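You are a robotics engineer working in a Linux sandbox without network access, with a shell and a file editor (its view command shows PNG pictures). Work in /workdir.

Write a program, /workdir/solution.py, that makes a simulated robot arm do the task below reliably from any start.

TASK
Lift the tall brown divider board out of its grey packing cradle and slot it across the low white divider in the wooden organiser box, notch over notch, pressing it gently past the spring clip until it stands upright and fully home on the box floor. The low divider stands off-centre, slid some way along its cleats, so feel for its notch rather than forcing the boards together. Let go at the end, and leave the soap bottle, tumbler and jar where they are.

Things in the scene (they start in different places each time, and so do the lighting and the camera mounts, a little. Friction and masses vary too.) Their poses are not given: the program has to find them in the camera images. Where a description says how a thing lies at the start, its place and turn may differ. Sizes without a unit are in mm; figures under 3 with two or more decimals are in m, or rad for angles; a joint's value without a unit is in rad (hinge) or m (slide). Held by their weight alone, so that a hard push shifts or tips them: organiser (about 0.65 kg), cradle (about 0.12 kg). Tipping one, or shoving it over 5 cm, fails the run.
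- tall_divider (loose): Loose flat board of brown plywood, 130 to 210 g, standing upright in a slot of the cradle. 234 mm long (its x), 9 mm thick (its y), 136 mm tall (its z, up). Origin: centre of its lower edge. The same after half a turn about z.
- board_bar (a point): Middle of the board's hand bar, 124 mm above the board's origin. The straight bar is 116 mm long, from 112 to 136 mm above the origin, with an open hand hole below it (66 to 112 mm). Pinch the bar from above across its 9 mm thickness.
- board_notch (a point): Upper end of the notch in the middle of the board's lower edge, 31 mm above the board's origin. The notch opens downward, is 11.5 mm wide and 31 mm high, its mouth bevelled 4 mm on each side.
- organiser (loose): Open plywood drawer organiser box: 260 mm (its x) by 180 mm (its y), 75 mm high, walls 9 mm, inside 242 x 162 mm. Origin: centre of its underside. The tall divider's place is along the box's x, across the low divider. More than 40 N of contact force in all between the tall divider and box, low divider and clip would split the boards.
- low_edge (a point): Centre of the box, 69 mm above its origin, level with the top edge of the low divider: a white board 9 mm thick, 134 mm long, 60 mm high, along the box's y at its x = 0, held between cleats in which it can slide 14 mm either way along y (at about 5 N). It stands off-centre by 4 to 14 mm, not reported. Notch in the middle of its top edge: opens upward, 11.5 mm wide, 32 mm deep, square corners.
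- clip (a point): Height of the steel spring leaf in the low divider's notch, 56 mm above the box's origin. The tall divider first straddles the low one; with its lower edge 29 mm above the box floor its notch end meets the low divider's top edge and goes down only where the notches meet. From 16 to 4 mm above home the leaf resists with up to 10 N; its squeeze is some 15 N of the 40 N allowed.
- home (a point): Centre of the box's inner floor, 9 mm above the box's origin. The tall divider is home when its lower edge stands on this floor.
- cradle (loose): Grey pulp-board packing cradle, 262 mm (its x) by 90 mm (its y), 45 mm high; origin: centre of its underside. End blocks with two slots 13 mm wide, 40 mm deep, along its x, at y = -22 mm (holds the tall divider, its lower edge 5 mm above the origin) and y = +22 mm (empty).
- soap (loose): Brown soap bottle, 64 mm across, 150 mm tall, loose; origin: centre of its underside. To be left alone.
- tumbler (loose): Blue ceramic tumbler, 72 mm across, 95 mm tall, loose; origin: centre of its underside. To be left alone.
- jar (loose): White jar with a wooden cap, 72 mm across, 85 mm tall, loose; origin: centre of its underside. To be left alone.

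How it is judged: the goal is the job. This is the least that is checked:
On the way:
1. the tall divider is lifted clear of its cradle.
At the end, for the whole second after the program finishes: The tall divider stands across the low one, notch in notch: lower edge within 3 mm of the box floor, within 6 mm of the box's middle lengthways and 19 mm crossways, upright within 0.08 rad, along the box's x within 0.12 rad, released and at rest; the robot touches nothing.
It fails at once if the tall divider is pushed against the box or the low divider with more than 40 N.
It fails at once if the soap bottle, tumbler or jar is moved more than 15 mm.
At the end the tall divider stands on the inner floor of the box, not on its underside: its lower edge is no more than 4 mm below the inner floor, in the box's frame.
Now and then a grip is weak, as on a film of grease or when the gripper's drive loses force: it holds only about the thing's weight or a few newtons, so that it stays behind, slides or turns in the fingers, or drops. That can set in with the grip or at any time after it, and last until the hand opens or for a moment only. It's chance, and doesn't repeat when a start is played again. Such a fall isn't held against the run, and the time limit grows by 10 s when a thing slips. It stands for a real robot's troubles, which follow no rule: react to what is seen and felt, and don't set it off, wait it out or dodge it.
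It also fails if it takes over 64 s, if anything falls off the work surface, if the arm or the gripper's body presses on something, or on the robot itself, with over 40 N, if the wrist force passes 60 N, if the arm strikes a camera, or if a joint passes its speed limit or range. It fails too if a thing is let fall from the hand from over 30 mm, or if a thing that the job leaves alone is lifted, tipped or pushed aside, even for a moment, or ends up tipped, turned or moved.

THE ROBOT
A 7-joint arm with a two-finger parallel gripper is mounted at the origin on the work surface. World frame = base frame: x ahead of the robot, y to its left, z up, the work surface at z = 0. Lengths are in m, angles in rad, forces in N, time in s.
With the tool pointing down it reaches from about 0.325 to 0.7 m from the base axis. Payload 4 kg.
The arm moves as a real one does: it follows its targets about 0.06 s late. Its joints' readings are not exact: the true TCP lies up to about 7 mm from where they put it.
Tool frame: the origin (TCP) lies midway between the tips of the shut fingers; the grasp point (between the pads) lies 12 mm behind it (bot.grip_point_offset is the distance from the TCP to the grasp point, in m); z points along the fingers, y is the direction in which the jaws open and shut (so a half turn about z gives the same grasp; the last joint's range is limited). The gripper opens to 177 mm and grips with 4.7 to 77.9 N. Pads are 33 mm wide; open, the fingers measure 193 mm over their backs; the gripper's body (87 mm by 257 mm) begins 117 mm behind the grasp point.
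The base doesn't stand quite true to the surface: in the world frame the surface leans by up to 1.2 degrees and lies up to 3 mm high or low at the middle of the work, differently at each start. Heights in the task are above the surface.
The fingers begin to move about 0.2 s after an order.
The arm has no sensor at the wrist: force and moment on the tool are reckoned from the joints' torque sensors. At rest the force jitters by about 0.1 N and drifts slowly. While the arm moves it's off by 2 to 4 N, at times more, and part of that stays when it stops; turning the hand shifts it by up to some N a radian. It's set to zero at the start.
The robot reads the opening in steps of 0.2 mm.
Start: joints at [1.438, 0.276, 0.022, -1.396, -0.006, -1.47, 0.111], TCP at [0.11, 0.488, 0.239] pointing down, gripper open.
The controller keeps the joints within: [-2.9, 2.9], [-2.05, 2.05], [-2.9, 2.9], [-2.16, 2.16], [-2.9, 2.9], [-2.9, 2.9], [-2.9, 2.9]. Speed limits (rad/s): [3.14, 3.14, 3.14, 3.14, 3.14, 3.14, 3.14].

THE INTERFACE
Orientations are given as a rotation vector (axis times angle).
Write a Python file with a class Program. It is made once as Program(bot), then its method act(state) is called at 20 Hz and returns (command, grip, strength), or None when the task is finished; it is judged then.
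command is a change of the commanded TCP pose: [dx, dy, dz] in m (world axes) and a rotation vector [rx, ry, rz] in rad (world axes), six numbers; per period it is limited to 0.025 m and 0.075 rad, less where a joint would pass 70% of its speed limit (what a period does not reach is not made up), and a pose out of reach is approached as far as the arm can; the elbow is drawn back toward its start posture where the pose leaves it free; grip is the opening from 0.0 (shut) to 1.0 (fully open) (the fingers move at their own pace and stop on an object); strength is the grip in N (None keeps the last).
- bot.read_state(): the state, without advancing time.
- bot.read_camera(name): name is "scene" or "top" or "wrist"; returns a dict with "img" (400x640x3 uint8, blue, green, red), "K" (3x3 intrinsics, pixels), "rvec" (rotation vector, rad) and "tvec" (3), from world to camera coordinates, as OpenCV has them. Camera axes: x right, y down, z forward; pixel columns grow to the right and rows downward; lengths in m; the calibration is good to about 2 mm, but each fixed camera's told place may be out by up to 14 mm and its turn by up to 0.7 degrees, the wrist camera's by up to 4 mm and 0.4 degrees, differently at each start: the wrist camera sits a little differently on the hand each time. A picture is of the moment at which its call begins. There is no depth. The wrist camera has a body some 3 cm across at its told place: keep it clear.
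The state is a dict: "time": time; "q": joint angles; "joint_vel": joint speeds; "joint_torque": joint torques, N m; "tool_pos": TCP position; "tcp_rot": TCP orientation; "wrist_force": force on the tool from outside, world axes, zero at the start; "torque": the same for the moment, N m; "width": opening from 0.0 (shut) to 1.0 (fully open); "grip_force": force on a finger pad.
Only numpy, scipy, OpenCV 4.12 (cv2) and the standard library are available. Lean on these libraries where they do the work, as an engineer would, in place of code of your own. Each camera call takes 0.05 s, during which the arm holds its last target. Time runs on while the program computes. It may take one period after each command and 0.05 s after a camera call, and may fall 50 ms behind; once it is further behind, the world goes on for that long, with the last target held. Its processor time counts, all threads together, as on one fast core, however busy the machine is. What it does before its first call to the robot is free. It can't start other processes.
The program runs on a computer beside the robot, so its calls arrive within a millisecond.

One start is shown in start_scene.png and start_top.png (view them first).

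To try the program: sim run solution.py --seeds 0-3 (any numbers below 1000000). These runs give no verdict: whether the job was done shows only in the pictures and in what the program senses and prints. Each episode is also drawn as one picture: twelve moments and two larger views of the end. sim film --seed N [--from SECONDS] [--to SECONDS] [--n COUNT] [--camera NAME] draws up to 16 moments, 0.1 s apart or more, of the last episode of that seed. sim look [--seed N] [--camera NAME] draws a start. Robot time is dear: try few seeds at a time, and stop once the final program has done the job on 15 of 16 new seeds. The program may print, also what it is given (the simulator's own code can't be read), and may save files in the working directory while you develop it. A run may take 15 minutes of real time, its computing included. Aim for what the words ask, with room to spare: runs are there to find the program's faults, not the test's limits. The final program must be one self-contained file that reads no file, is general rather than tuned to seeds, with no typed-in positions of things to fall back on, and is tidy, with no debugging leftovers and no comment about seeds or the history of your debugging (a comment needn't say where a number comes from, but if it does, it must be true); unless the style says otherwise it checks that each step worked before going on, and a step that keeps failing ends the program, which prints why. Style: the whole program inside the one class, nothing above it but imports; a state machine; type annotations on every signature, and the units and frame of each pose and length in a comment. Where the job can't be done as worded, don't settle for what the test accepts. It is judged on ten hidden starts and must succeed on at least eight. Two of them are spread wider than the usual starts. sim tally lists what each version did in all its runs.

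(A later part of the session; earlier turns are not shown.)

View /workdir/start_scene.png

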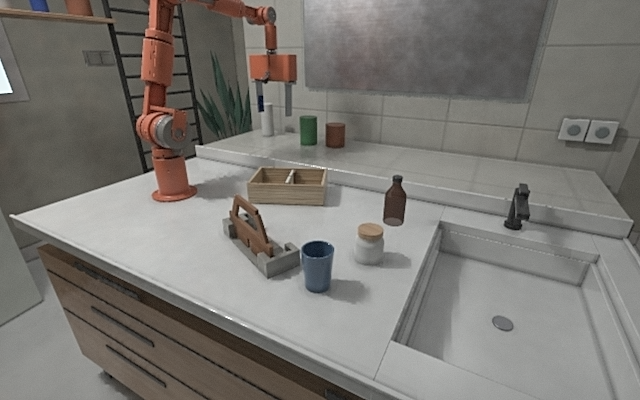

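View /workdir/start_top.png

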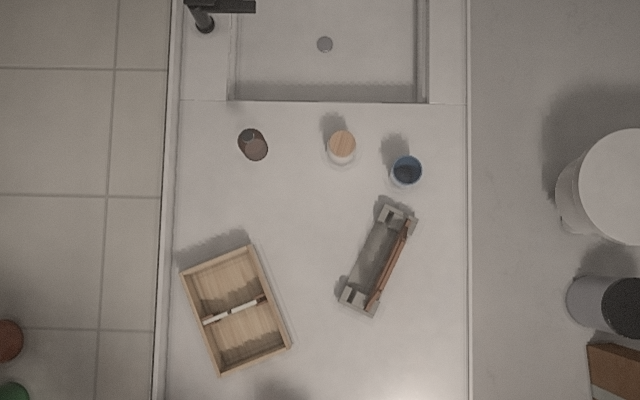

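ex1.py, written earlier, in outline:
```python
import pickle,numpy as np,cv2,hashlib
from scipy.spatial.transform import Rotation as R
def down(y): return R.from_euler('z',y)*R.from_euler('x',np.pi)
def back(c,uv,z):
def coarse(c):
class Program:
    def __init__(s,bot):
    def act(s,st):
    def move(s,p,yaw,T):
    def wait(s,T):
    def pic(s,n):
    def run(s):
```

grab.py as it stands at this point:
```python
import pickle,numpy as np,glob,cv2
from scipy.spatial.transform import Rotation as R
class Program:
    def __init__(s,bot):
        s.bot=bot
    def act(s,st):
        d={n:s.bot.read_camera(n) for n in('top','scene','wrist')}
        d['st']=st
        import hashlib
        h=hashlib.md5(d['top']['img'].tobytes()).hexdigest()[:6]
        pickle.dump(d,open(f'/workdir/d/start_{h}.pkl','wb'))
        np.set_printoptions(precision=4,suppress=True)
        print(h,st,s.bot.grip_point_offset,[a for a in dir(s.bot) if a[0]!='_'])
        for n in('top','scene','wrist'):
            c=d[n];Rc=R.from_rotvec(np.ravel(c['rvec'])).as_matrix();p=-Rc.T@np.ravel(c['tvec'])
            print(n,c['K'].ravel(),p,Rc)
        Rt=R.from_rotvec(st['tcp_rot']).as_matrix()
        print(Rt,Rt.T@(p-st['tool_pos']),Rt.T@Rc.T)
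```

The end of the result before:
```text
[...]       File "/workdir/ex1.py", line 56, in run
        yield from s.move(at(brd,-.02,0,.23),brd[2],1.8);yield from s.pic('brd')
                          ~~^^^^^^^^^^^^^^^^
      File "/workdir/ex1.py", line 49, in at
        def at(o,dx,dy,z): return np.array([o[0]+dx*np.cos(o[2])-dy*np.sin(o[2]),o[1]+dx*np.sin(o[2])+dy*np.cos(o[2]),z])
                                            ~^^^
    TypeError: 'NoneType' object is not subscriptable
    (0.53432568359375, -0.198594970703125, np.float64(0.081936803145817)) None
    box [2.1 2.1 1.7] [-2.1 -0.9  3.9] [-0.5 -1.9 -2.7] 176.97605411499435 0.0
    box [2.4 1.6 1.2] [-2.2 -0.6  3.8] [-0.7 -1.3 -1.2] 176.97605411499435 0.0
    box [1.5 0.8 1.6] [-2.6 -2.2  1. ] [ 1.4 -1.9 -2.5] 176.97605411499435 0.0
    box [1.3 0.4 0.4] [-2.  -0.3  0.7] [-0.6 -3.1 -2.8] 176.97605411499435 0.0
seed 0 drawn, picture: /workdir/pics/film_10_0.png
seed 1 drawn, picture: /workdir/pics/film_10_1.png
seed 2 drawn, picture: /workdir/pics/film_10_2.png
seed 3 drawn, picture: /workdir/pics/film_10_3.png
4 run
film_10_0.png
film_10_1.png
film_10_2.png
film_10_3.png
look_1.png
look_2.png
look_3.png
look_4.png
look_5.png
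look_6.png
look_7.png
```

```bash
cd /workdir; cat > v2.py <<'E'
import pickle,sys,cv2,numpy as np
log,pics=pickle.load(open(sys.argv[1],'rb'))
I=[p[-1]['img'] for p in pics]
while len(I)%3:I.append(I[0]*0)
cv2.imwrite(sys.argv[2],np.vstack([np.hstack(I[i:i+3]) for i in range(0,len(I),3)]))
E
python3 v2.py d/ex_13bca0.pkl m.png;python3 v2.py d/ex_61bc33.pkl m2.png; python3 -c "import matplotlib"
```

View /workdir/m.png

View /workdir/m2.png

```text
Traceback (most recent call last):
  File "<string>", line 1, in <module>
    import matplotlib
ModuleNotFoundError: No module named 'matplotlib'
```

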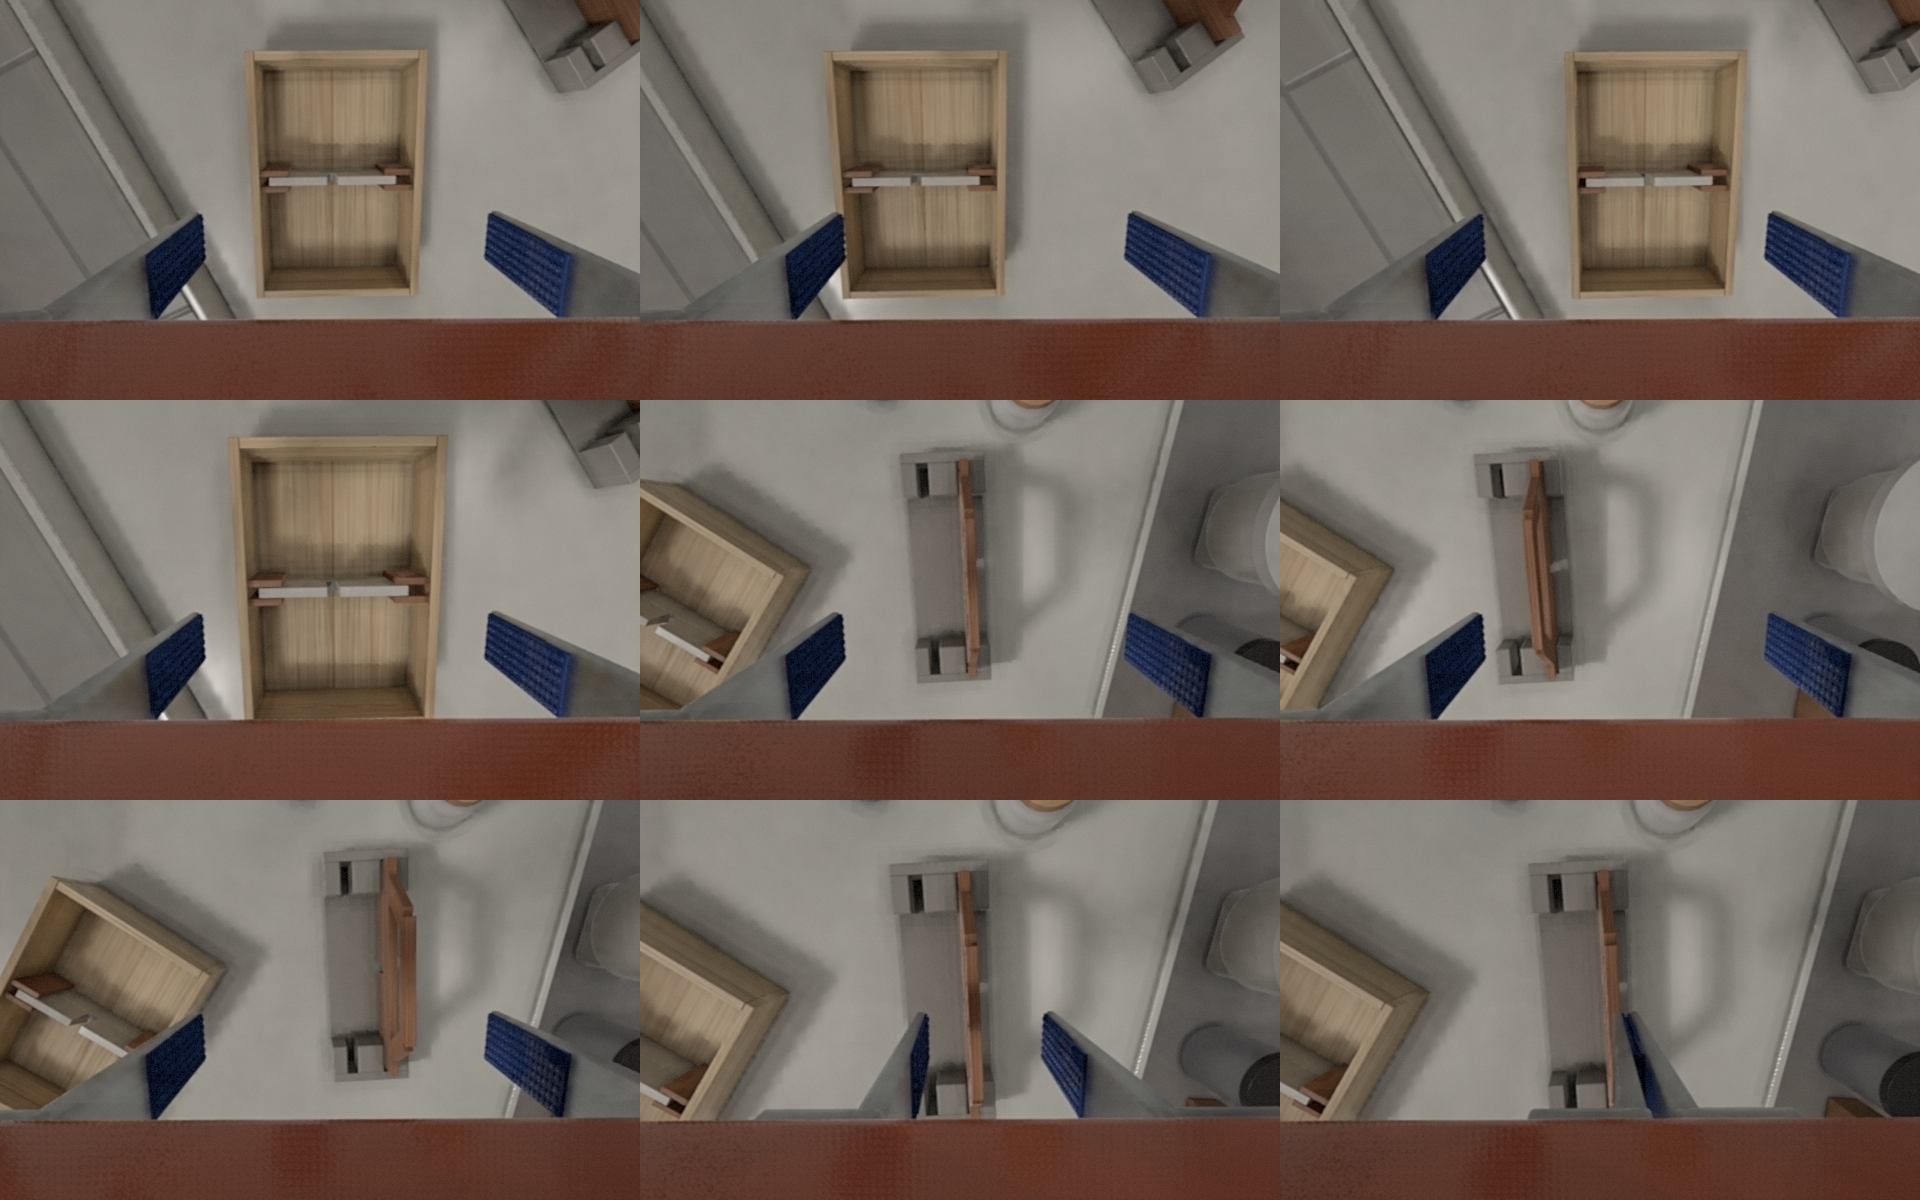

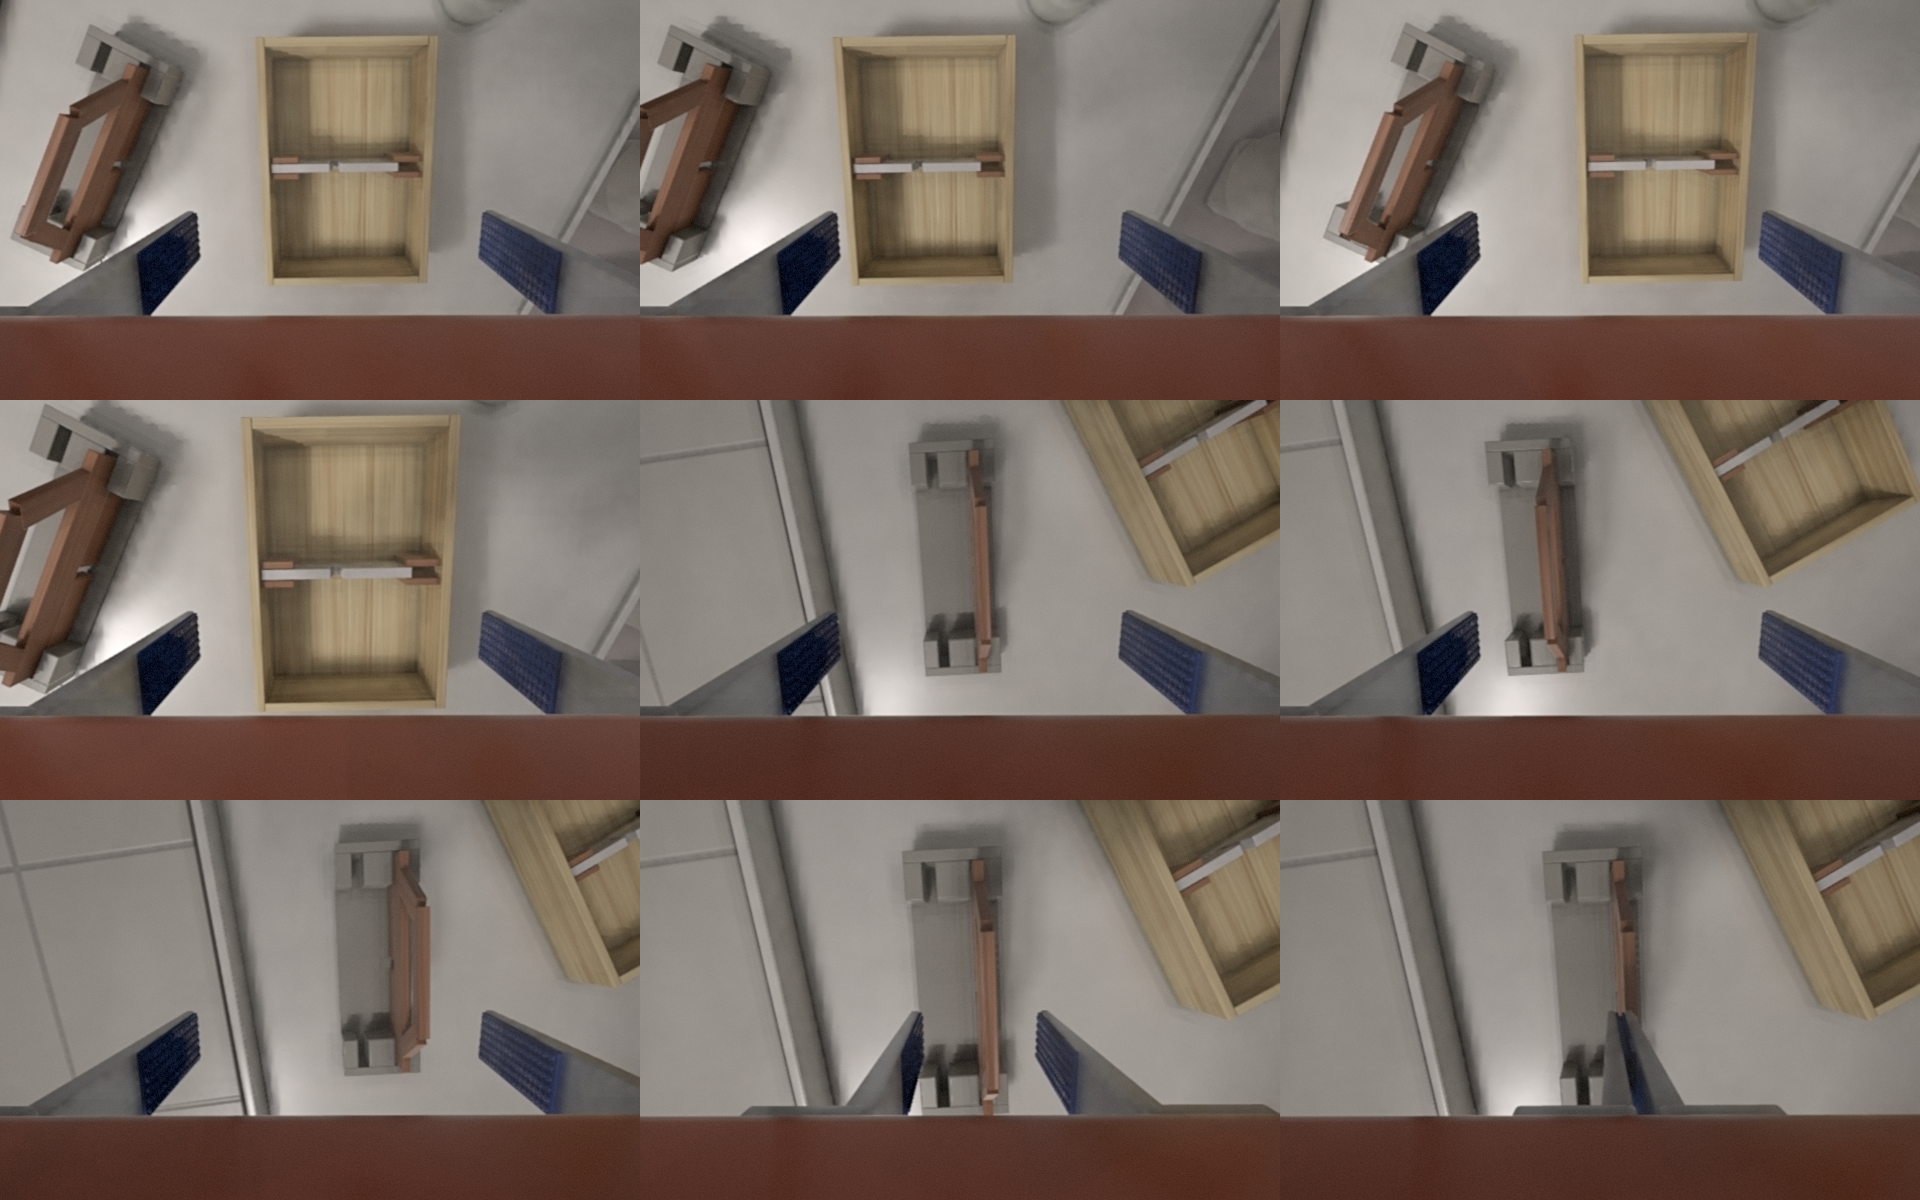

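```bash
cd /workdir; cat > pl.py <<'E'
import cv2,numpy as np
def plot(t,series,fn,W=1800,H=220):
    rows=[]
    for name,Y in series:
        Y=np.array(Y,float).reshape(len(t),-1);I=np.full((H,W,3),255,'u1');lo,hi=np.nanmin(Y),np.nanmax(Y)+1e-9
        X=(60+(np.array(t)-t[0])/(t[-1]-t[0])*(W-70)).astype(int)
        for v in np.linspace(lo,hi,5):
            y=int(H-15-(v-lo)/(hi-lo)*(H-30));cv2.line(I,(60,y),(W,y),(225,)*3);cv2.putText(I,f'{v:.1f}',(0,y+4),0,.45,(0,0,0))
        for s in range(int(t[0])+1,int(t[-1])+1):
            x=int(60+(s-t[0])/(t[-1]-t[0])*(W-70));cv2.line(I,(x,0),(x,H),(225,)*3);cv2.putText(I,str(s),(x,H-2),0,.4,(0,0,0))
        for k in range(Y.shape[1]):
            cv2.polylines(I,[np.c_[X,H-15-(Y[:,k]-lo)/(hi-lo)*(H-30)].astype('i4')],False,[(0,0,255),(0,160,0),(255,0,0),(0,0,0),(200,0,200),(0,160,200),(200,200,0)][k],1,cv2.LINE_AA)
        cv2.putText(I,name,(70,14),0,.55,(0,0,0));rows.append(I)
    cv2.imwrite(fn,np.vstack(rows))
E
cat > v3.py <<'E'
import pickle,sys,cv2,numpy as np
from pl import plot
log,pics=pickle.load(open('d/ex_13bca0.pkl','rb'))
t=[l[0]['time'] for l in log];g=lambda k:np.array([l[0][k] for l in log])
P=np.array([l[1] for l in log])
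plot(t,[('p',P*1e3),('err',np.clip((g('tool_pos')-P)*1e3,-6,6)),('F',g('wrist_force')),('M',g('torque')),('qd',g('joint_vel')),('w',g('width')*177)],'m.png')
Z=lambda I,x,y,w,h,f:cv2.resize(I[y:y+h,x:x+w],None,fx=f,fy=f,interpolation=cv2.INTER_CUBIC)
p2=pickle.load(open('d/ex_61bc33.pkl','rb'))[1]
cv2.imwrite('m2.png',np.vstack([np.hstack([Z(pics[3][-1]['img'],230,150,220,80,4),Z(p2[3][-1]['img'],230,130,220,80,4)]),np.hstack([Z(p2[0][-1]['img'],0,50,220,230,4),Z(p2[7][-1]['img'],230,50,220,230,4)])]))
E
python3 v3.py
```

View /workdir/m.png

View /workdir/m2.png

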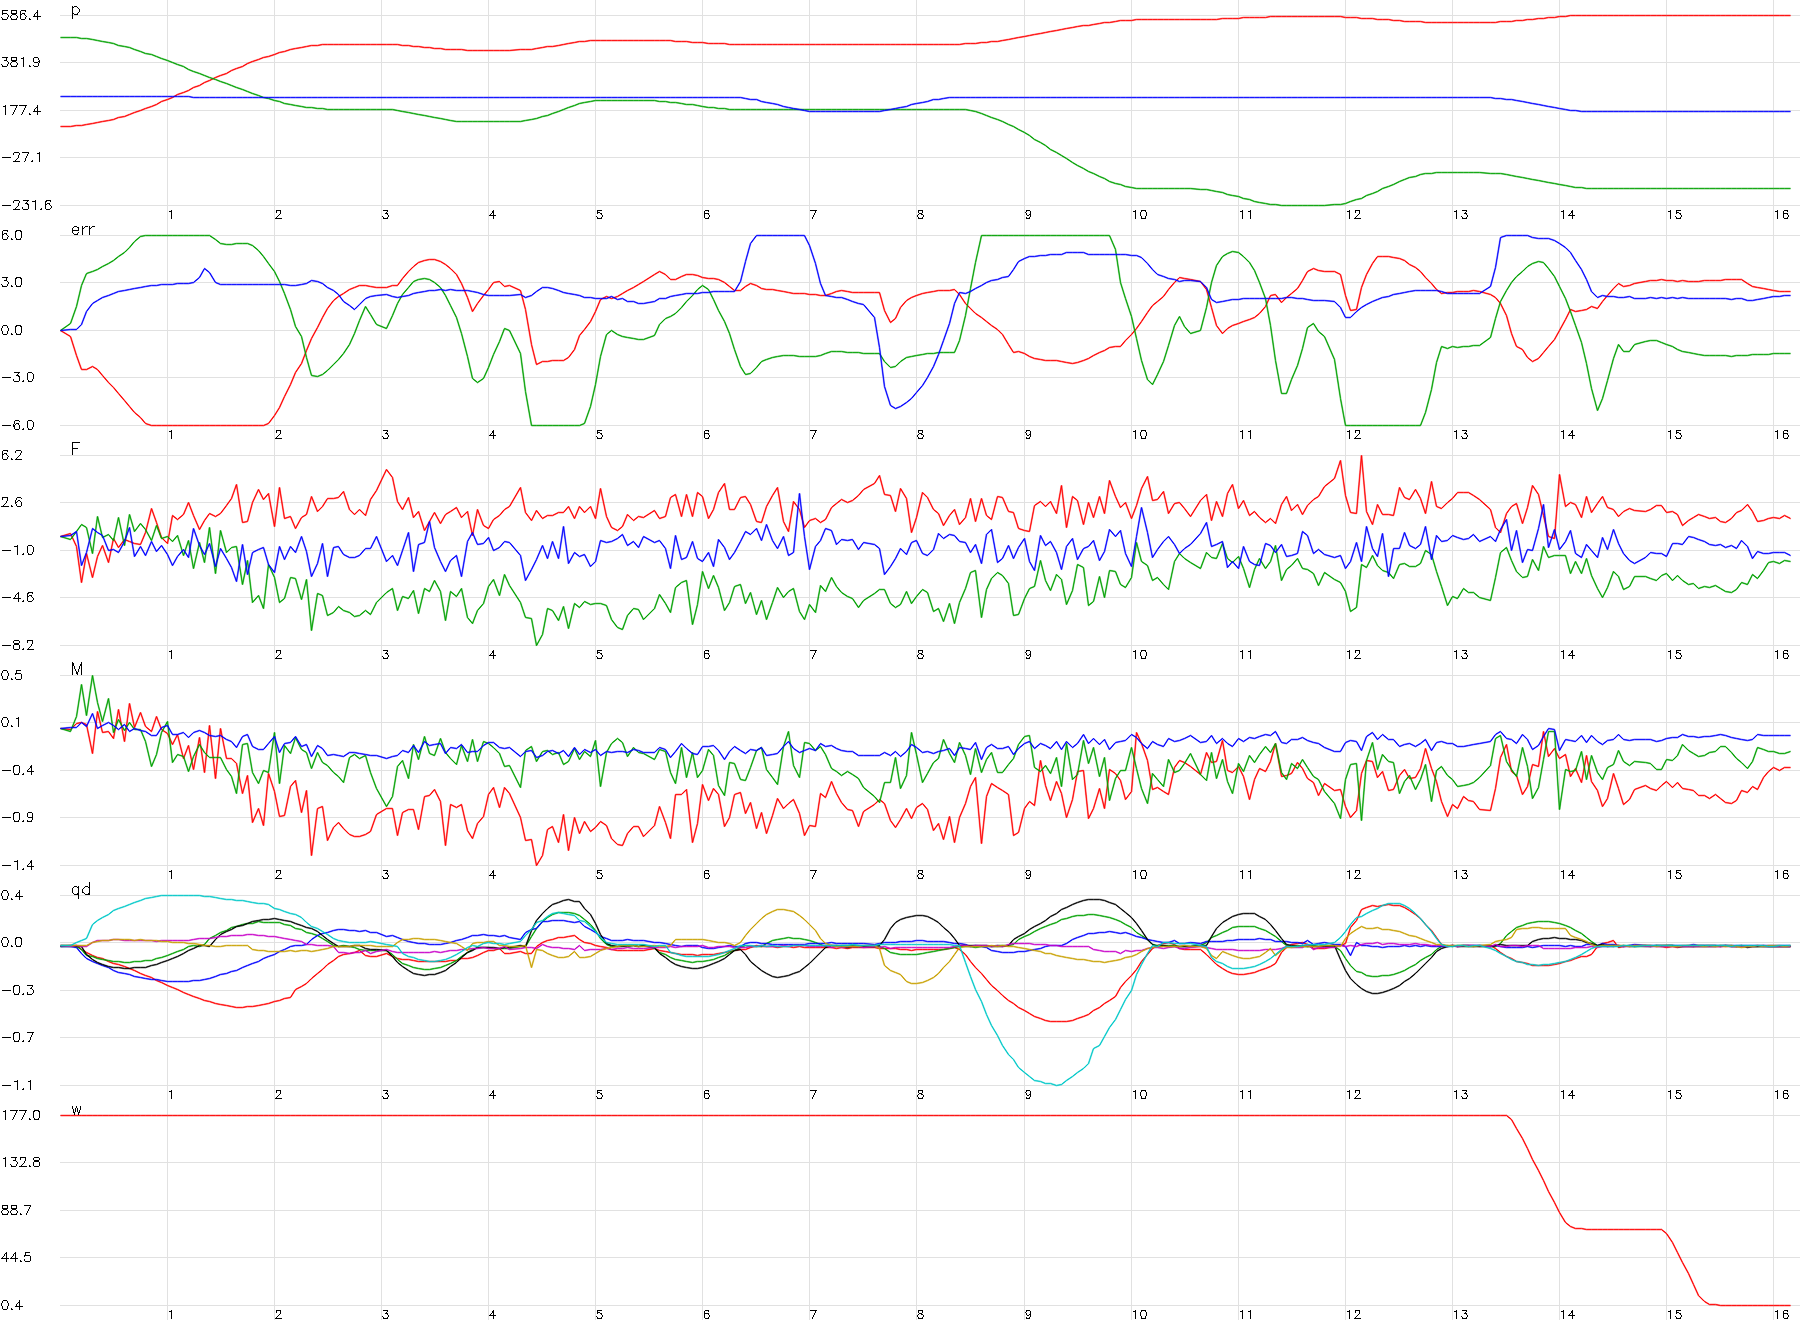

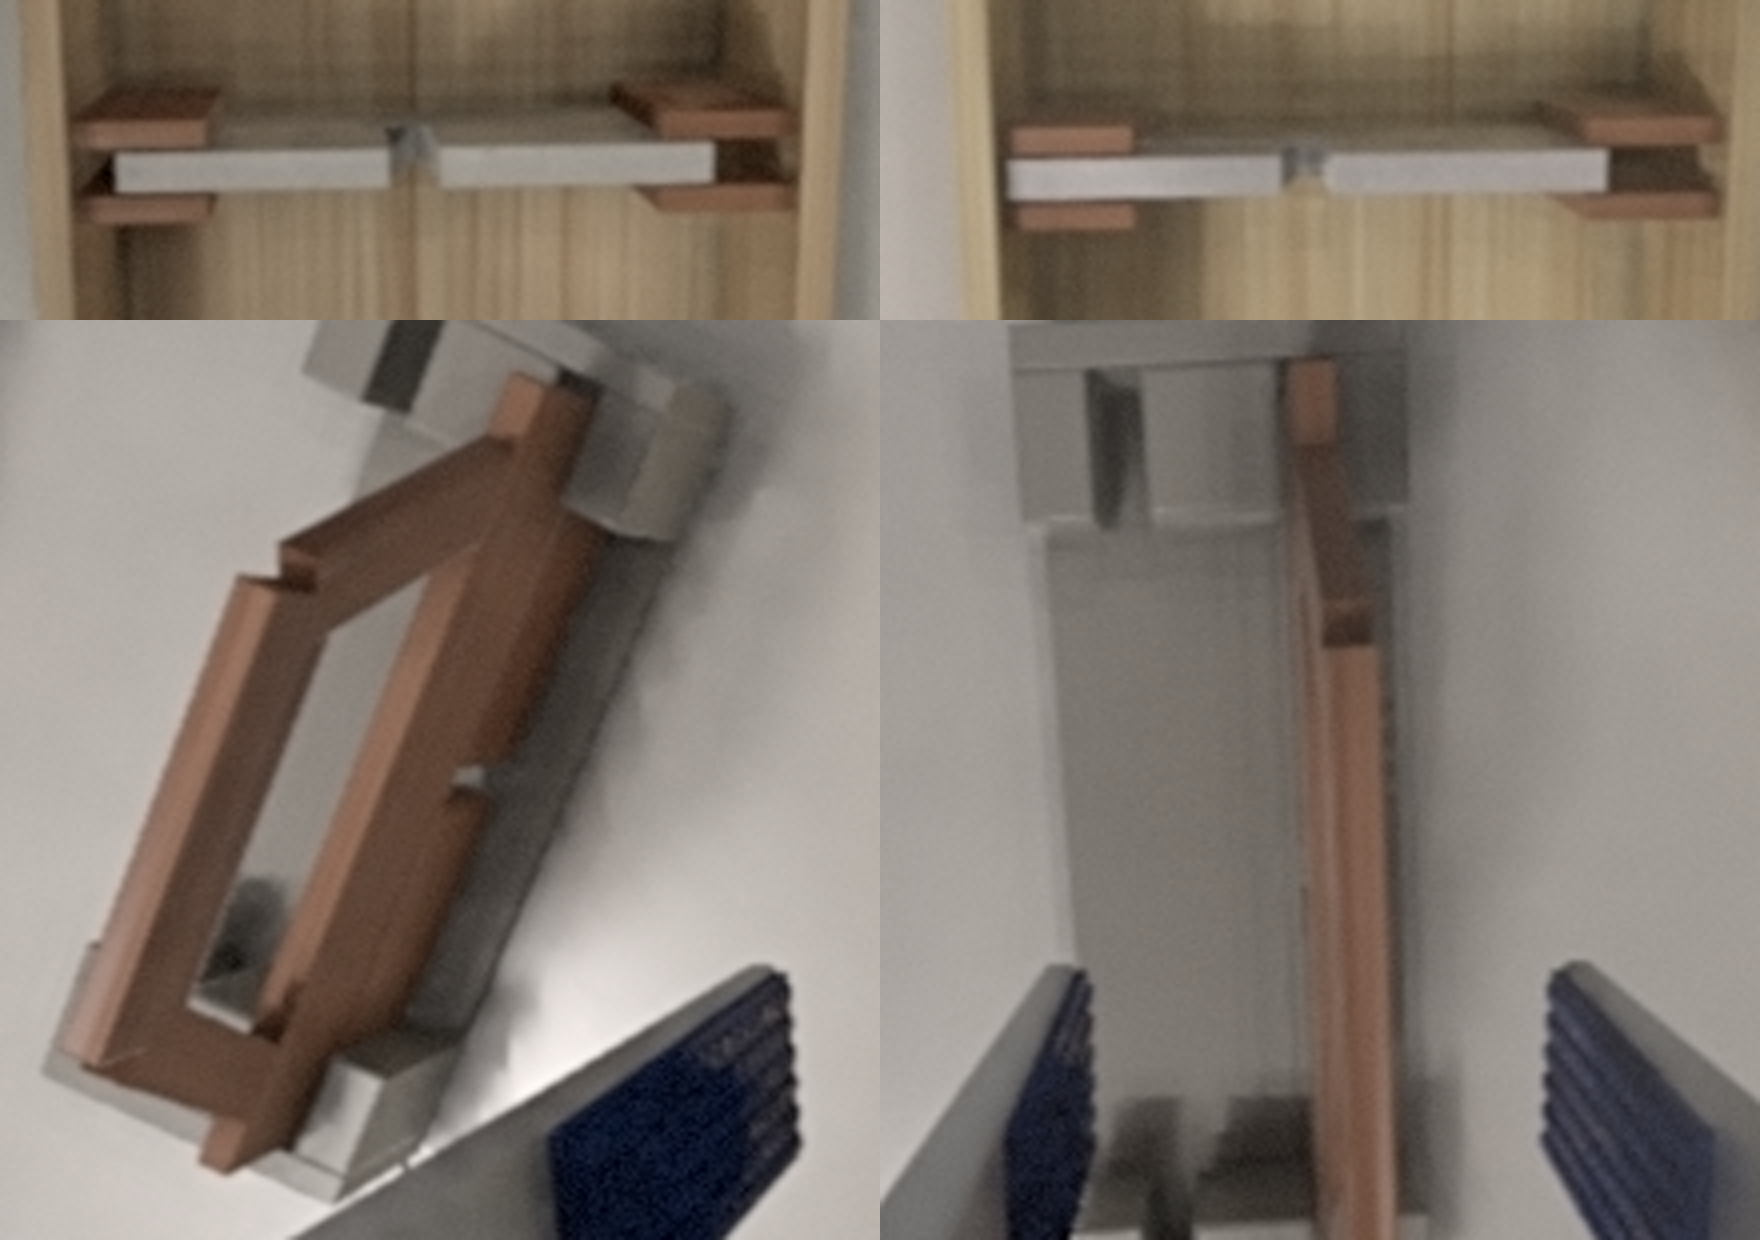

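```bash
cd /workdir; cat > vis.py <<'E'
import numpy as np,cv2,itertools
from scipy.spatial.transform import Rotation as R
from scipy.optimize import least_squares
def pose(p,r=(0,0,0)):
    T=np.eye(4);T[:3,:3]=cv2.Rodrigues(np.array(r,float).ravel())[0];T[:3,3]=np.ravel(p);return T
def ap(T,P): return P@T[:3,:3].T+T[:3,3]
def proj(K,T,P):
    q=ap(T,P)@K.T;return q[:,:2]/q[:,2:]
def cub(x,y,z): return np.array(list(itertools.product(x,y,z)))*1e-3
def plate(xz): return np.array([(x,y,z) for x,z in xz for y in(-4.5,4.5)])*1e-3
BOX=[cub((-130,130),(-90,90),(0,75))]
LOW=[cub((-4.5,4.5),y,(69,)) for y in((-67,-5.75),(5.75,67))]
BODY=[cub((-117,117),(-4.5,4.5),(0,66)),cub((-58,58),(-4.5,4.5),(112,136))]
def view(c):
    I=c['img'].astype('f4');S=I[:310:4,::4].reshape(-1,3)+1;r=S/S[:,1:2]
    d=np.abs(r-np.median(r,0)).sum(1);I/=np.median(r[d<np.median(d)],0)
    b,g,r=cv2.split(cv2.GaussianBlur(I,(0,0),.7))
    rob=((b>1.3*r+5)).astype('u1')
    return dict(K=c['K'],T=pose(c['tvec'],c['rvec']),wood=r-b,red=(r-g)-.35*(g-b),white=b,img=c['img'],lum=(r+g+b)/3)
def outline(v,T,parts,step=5):
    C=v['T']@T;Ps=[];Ns=[];hulls=[];own=[]
    for k,p in enumerate(parts):
        uv=proj(v['K'],C,p);h=cv2.convexHull(uv.astype('f4'),returnPoints=False).ravel();hulls.append(uv[h])
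        for i,j in zip(h,np.roll(h,-1)):
            d=uv[j]-uv[i];L=np.hypot(*d)
            if L<5: continue
            n=max(3,int(L/step));t=np.linspace(2/L,1-2/L,n)[:,None]
            Ps.append(p[i]+t*(p[j]-p[i]));Ns.append(np.tile([d[1]/L,-d[0]/L],(n,1)))
    P=np.vstack(Ps);N=np.vstack(Ns);uv=proj(v['K'],C,P)
    M=np.zeros((400,640),'u1')
    for h in hulls: cv2.fillConvexPoly(M,np.round(h*16).astype('i4'),1,shift=4)
    M[308:]=1
    o=np.round(uv+2.5*N).astype(int);ok=(o>=3).all(1)&(o<[637,397]).all(1);ok[ok]=M[o[ok,1],o[ok,0]]==0
    return P[ok],N[ok],uv[ok]
def edges(F,uv,N,rad,thr):
    s=np.arange(-rad-1,rad+1.01,.25);Tn=N[:,::-1]*[1,-1]
    pr=0
    for k in(-1,0,1):
        G=(uv[:,None]+s[None,:,None]*N[:,None]+k*Tn[:,None]).astype('f4')
        pr=pr+cv2.remap(F,G[...,0],G[...,1],cv2.INTER_LINEAR,borderMode=cv2.BORDER_REPLICATE)/3
    g=pr[:,:-8]-pr[:,8:];i=g.argmax(1);pk=g.max(1)
    w=np.clip(g-.6*pk[:,None],0,None)*(np.abs(np.arange(g.shape[1])-i[:,None])<=6)
    off=(w*s[4:-4]).sum(1)/(w.sum(1)+1e-9)
    return uv+off[:,None]*N,(pk>thr)&(i>0)&(i<g.shape[1]-1)
def fit(views,T0,groups,sig,rads=(20,8,3,3),dbg=None):
    x=np.zeros(7);sig=np.array(sig)
    def Ts(x,sl): return T0@pose(x[:3],x[3:6])@pose((0,x[6]*sl,0))
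    for rad in rads:
        obs=[]
        for v in views:
            for parts,f,thr,sl in groups:
                P,N,uv=outline(v,Ts(x,sl),parts);E,ok=edges(v[f],uv,N,rad,thr)
                obs.append((v,sl,P[ok],N[ok],E[ok],len(ok)))
        def res(x):
            return np.concatenate([((proj(v['K'],v['T']@Ts(x,sl),P)-E)*N).sum(1) for v,sl,P,N,E,n in obs]+[x/sig])
        x=least_squares(res,x,loss='soft_l1',f_scale=max(.3,rad/10),x_scale=sig,max_nfev=12).x
    r=res(x)[:-7]
    if dbg is not None:
        for v in views:
            I=cv2.resize(v['img'],None,fx=3,fy=3,interpolation=cv2.INTER_CUBIC)
            for vv,sl,P,N,E,n in obs:
                if vv is v:
                    for e,q in zip(E,proj(v['K'],v['T']@Ts(x,sl),P)):
                        cv2.circle(I,tuple(np.round(q*3+1).astype(int)),1,(0,255,0),-1);cv2.circle(I,tuple(np.round(e*3+1).astype(int)),1,(0,0,255),-1)
            dbg.append(I)
    return Ts(x,0),x[6],(np.abs(r)<1).sum()/sum(o[-1] for o in obs),np.median(np.abs(r))
def show(T): return np.round(np.r_[T[:3,3]*1e3,R.from_matrix(T[:3,:3]).as_euler('xyz')*1e3],1)
E
cat > t1.py <<'E'
from vis import *
import pickle,glob,time
from ex1 import coarse
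np.set_printoptions(suppress=True,linewidth=150)
D=[]
for h in('13bca0','61bc33','f14dc8'):
    log,pics=pickle.load(open(f'd/ex_{h}.pkl','rb'));box,brd=coarse(pickle.load(open(f'd/start_{h}.pkl','rb'))['top'])
    for p in pics[:4]:
        t=time.time();v=view(p[-1]);T,_,q,m=fit([v],pose((box[0],box[1],0),(0,0,box[2])),[(BOX,'wood',6,0)],[.02]*3+[.02,.02,.1,.01])
        T2,s,q2,m2=fit([v],T,[(BOX,'wood',6,0),(LOW,'white',10,1)],[.02]*3+[.02,.02,.1,.02],(16,6,3),D)
        print(show(T),round(q,2),round(m,2),show(T2),round(s*1e3,1),round(q2,2),round(m2,2),round(time.time()-t,3))
    for ps in([4],[5],[6],[7],[5,6]):
        T,_,q,m=fit([view(pics[i][-1]) for i in ps],pose((brd[0],brd[1],0.005),(0,0,brd[2])),[(BODY,'red',3,0)],[.02,.02,.01,.05,.02,.1,.01],(25,12,6,3,3),D)
        print(ps,show(T),np.round(ap(T,np.array([0,0,.124]))*1e3,1),round(q,2),round(m,2))
    v=view(pics[6][-1]);xs,zs=np.meshgrid(np.arange(-130,130,.2),np.arange(150,-10,-.2))
    if h=='61bc33':
        v=view(pics[0][-1]);T,_,q,m=fit([v],T,[(BODY,'red',3,0)],[.02,.02,.01,.05,.02,.1,.01],(6,3,3),D);print(show(T))
        uv=proj(v['K'],v['T']@T,np.c_[xs.ravel(),xs.ravel()*0-4.5,zs.ravel()]*1e-3).reshape(*xs.shape,2).astype('f4')
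        I=cv2.remap(v['img'],uv[...,0],uv[...,1],cv2.INTER_CUBIC);I[::50,::5]=255;I[::5,::50]=255;cv2.imwrite('m2.png',I)
cv2.imwrite('m.png',np.vstack([np.hstack([D[i][:960,600:1400] for i in r]) for r in((3,6),(7,13))]))
E
python3 t1.py
```

View /workdir/m.png

View /workdir/m2.png

```text
[ 469.4  176.     4.    17.2    2.1 -424.6] 1.0 0.13 [ 469.5  176.1    4.1   18.6   -1.3 -424.5] 4.7 1.0 0.14 0.056
[ 469.4  175.6    4.9   15.8   -0.6 -425.1] 0.93 0.12 [ 469.5  175.6    5.    16.2   -3.5 -425.1] 4.8 0.95 0.12 0.051
[ 469.1  176.6    3.3   19.9    4.7 -424.9] 1.0 0.14 [ 469.2  176.7    3.5   20.8    1.3 -424.4] 4.5 1.0 0.15 0.049
[ 468.8  175.9    3.8   19.9    4.1 -424.9] 1.0 0.14 [ 468.9  176.2    4.1   25.     3.  -424.9] 4.7 1.0 0.14 0.046
[4] [ 582.8 -155.3    5.4   11.    -1.9  216.5] [ 582.8 -156.7  129.4] 0.88 0.23
[5] [ 584.8 -154.1    9.9   26.4  -67.8  206.8] [ 577.2 -159.   133.5] 0.75 0.25
[6] [ 583.2 -154.5    4.6   11.8   -7.   218.6] [ 582.7 -156.1  128.6] 0.7 0.23
[7] [ 582.8 -155.3    9.1   10.5  -16.8  215.8] [ 581.1 -157.   133.1] 0.88 0.2
[5, 6] [ 582.7 -154.3    3.8   17.5   -3.5  216.7] [ 582.7 -156.5  127.8] 0.69 0.31
[499.9 -57.2   0.8   4.8  10.4 414.5] 1.0 0.14 [499.9 -57.2   0.8   4.5   9.3 414.8] 12.0 0.99 0.13 0.047
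[499.8 -57.6   0.6   5.8  10.1 414.7] 1.0 0.15 [499.8 -57.6   0.6   5.8   9.  414.8] 12.1 1.0 0.15 0.041
[500.  -56.4   0.8   4.5   9.  414.1] 1.0 0.16 [499.9 -56.4   0.8   5.    8.8 414.5] 11.5 0.99 0.17 0.046
[499.6 -57.    0.6   2.6  12.9 413.5] 1.0 0.15 [499.5 -56.8   0.9   6.9  10.9 414.1] 12.1 0.99 0.15 0.042
[4] [395.2 194.9   9.7  -4.9   0.2 -70.9] [395.2 195.5 133.7] 0.85 0.22
[5] [395.1 200.    8.9  36.   18.3 -77.7] [397.  195.4 132.8] 0.46 0.48
[6] [394.3 196.    6.7   0.4  12.7 -70.2] [395.9 195.8 130.7] 0.64 0.26
[7] [393.6 194.6  14.3  -8.3  24.5 -72.7] [396.7 195.4 138.2] 0.77 0.35
[5, 6] [394.2 196.4   6.6   5.4  14.9 -71.9] [396.  195.6 130.6] 0.57 0.36
[394.  191.7   6.8   1.9   6.9 -76.9]
[ 442.1  161.9   -1.6    9.7   -5.5 -361.7] 1.0 0.16 [ 442.   161.9   -1.8    9.2   -1.3 -362.2] 10.6 1.0 0.17 0.046
[ 442.7  161.5   -1.    11.    -1.1 -362.3] 0.93 0.18 [ 442.7  161.6   -0.9   12.5   -2.8 -362.3] 11.2 0.93 0.2 0.047
[ 441.4  162.1   -2.1    4.6   -1.1 -362.9] 0.98 0.16 [ 441.3  162.    -2.3    3.3    2.1 -363.3] 10.0 0.99 0.15 0.043
[ 441.8  161.6   -1.6   -1.    -1.9 -363.6] 1.0 0.16 [ 441.9  161.9   -1.4    5.8   -1.9 -363.1] 10.8 0.98 0.16 0.045
[4] [ 535.6  -83.4    1.9    7.7    4.1 -395.9] [535.7 -84.4 125.9] 0.75 0.41
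[5] [ 538.   -83.4    3.6   19.9  -38.3 -399.8] [532.7 -83.8 127.4] 0.74 0.36
[6] [ 536.1  -82.4    0.8   10.4   -4.7 -394.1] [535.1 -83.4 124.8] 0.68 0.12
[7] [ 534.9  -83.1    7.4    1.9    5.7 -394.5] [535.5 -83.6 131.4] 0.82 0.25
[5, 6] [ 536.3  -82.5   -0.5   14.9   -4.5 -395.1] [535.1 -83.9 123.5] 0.68 0.29
```

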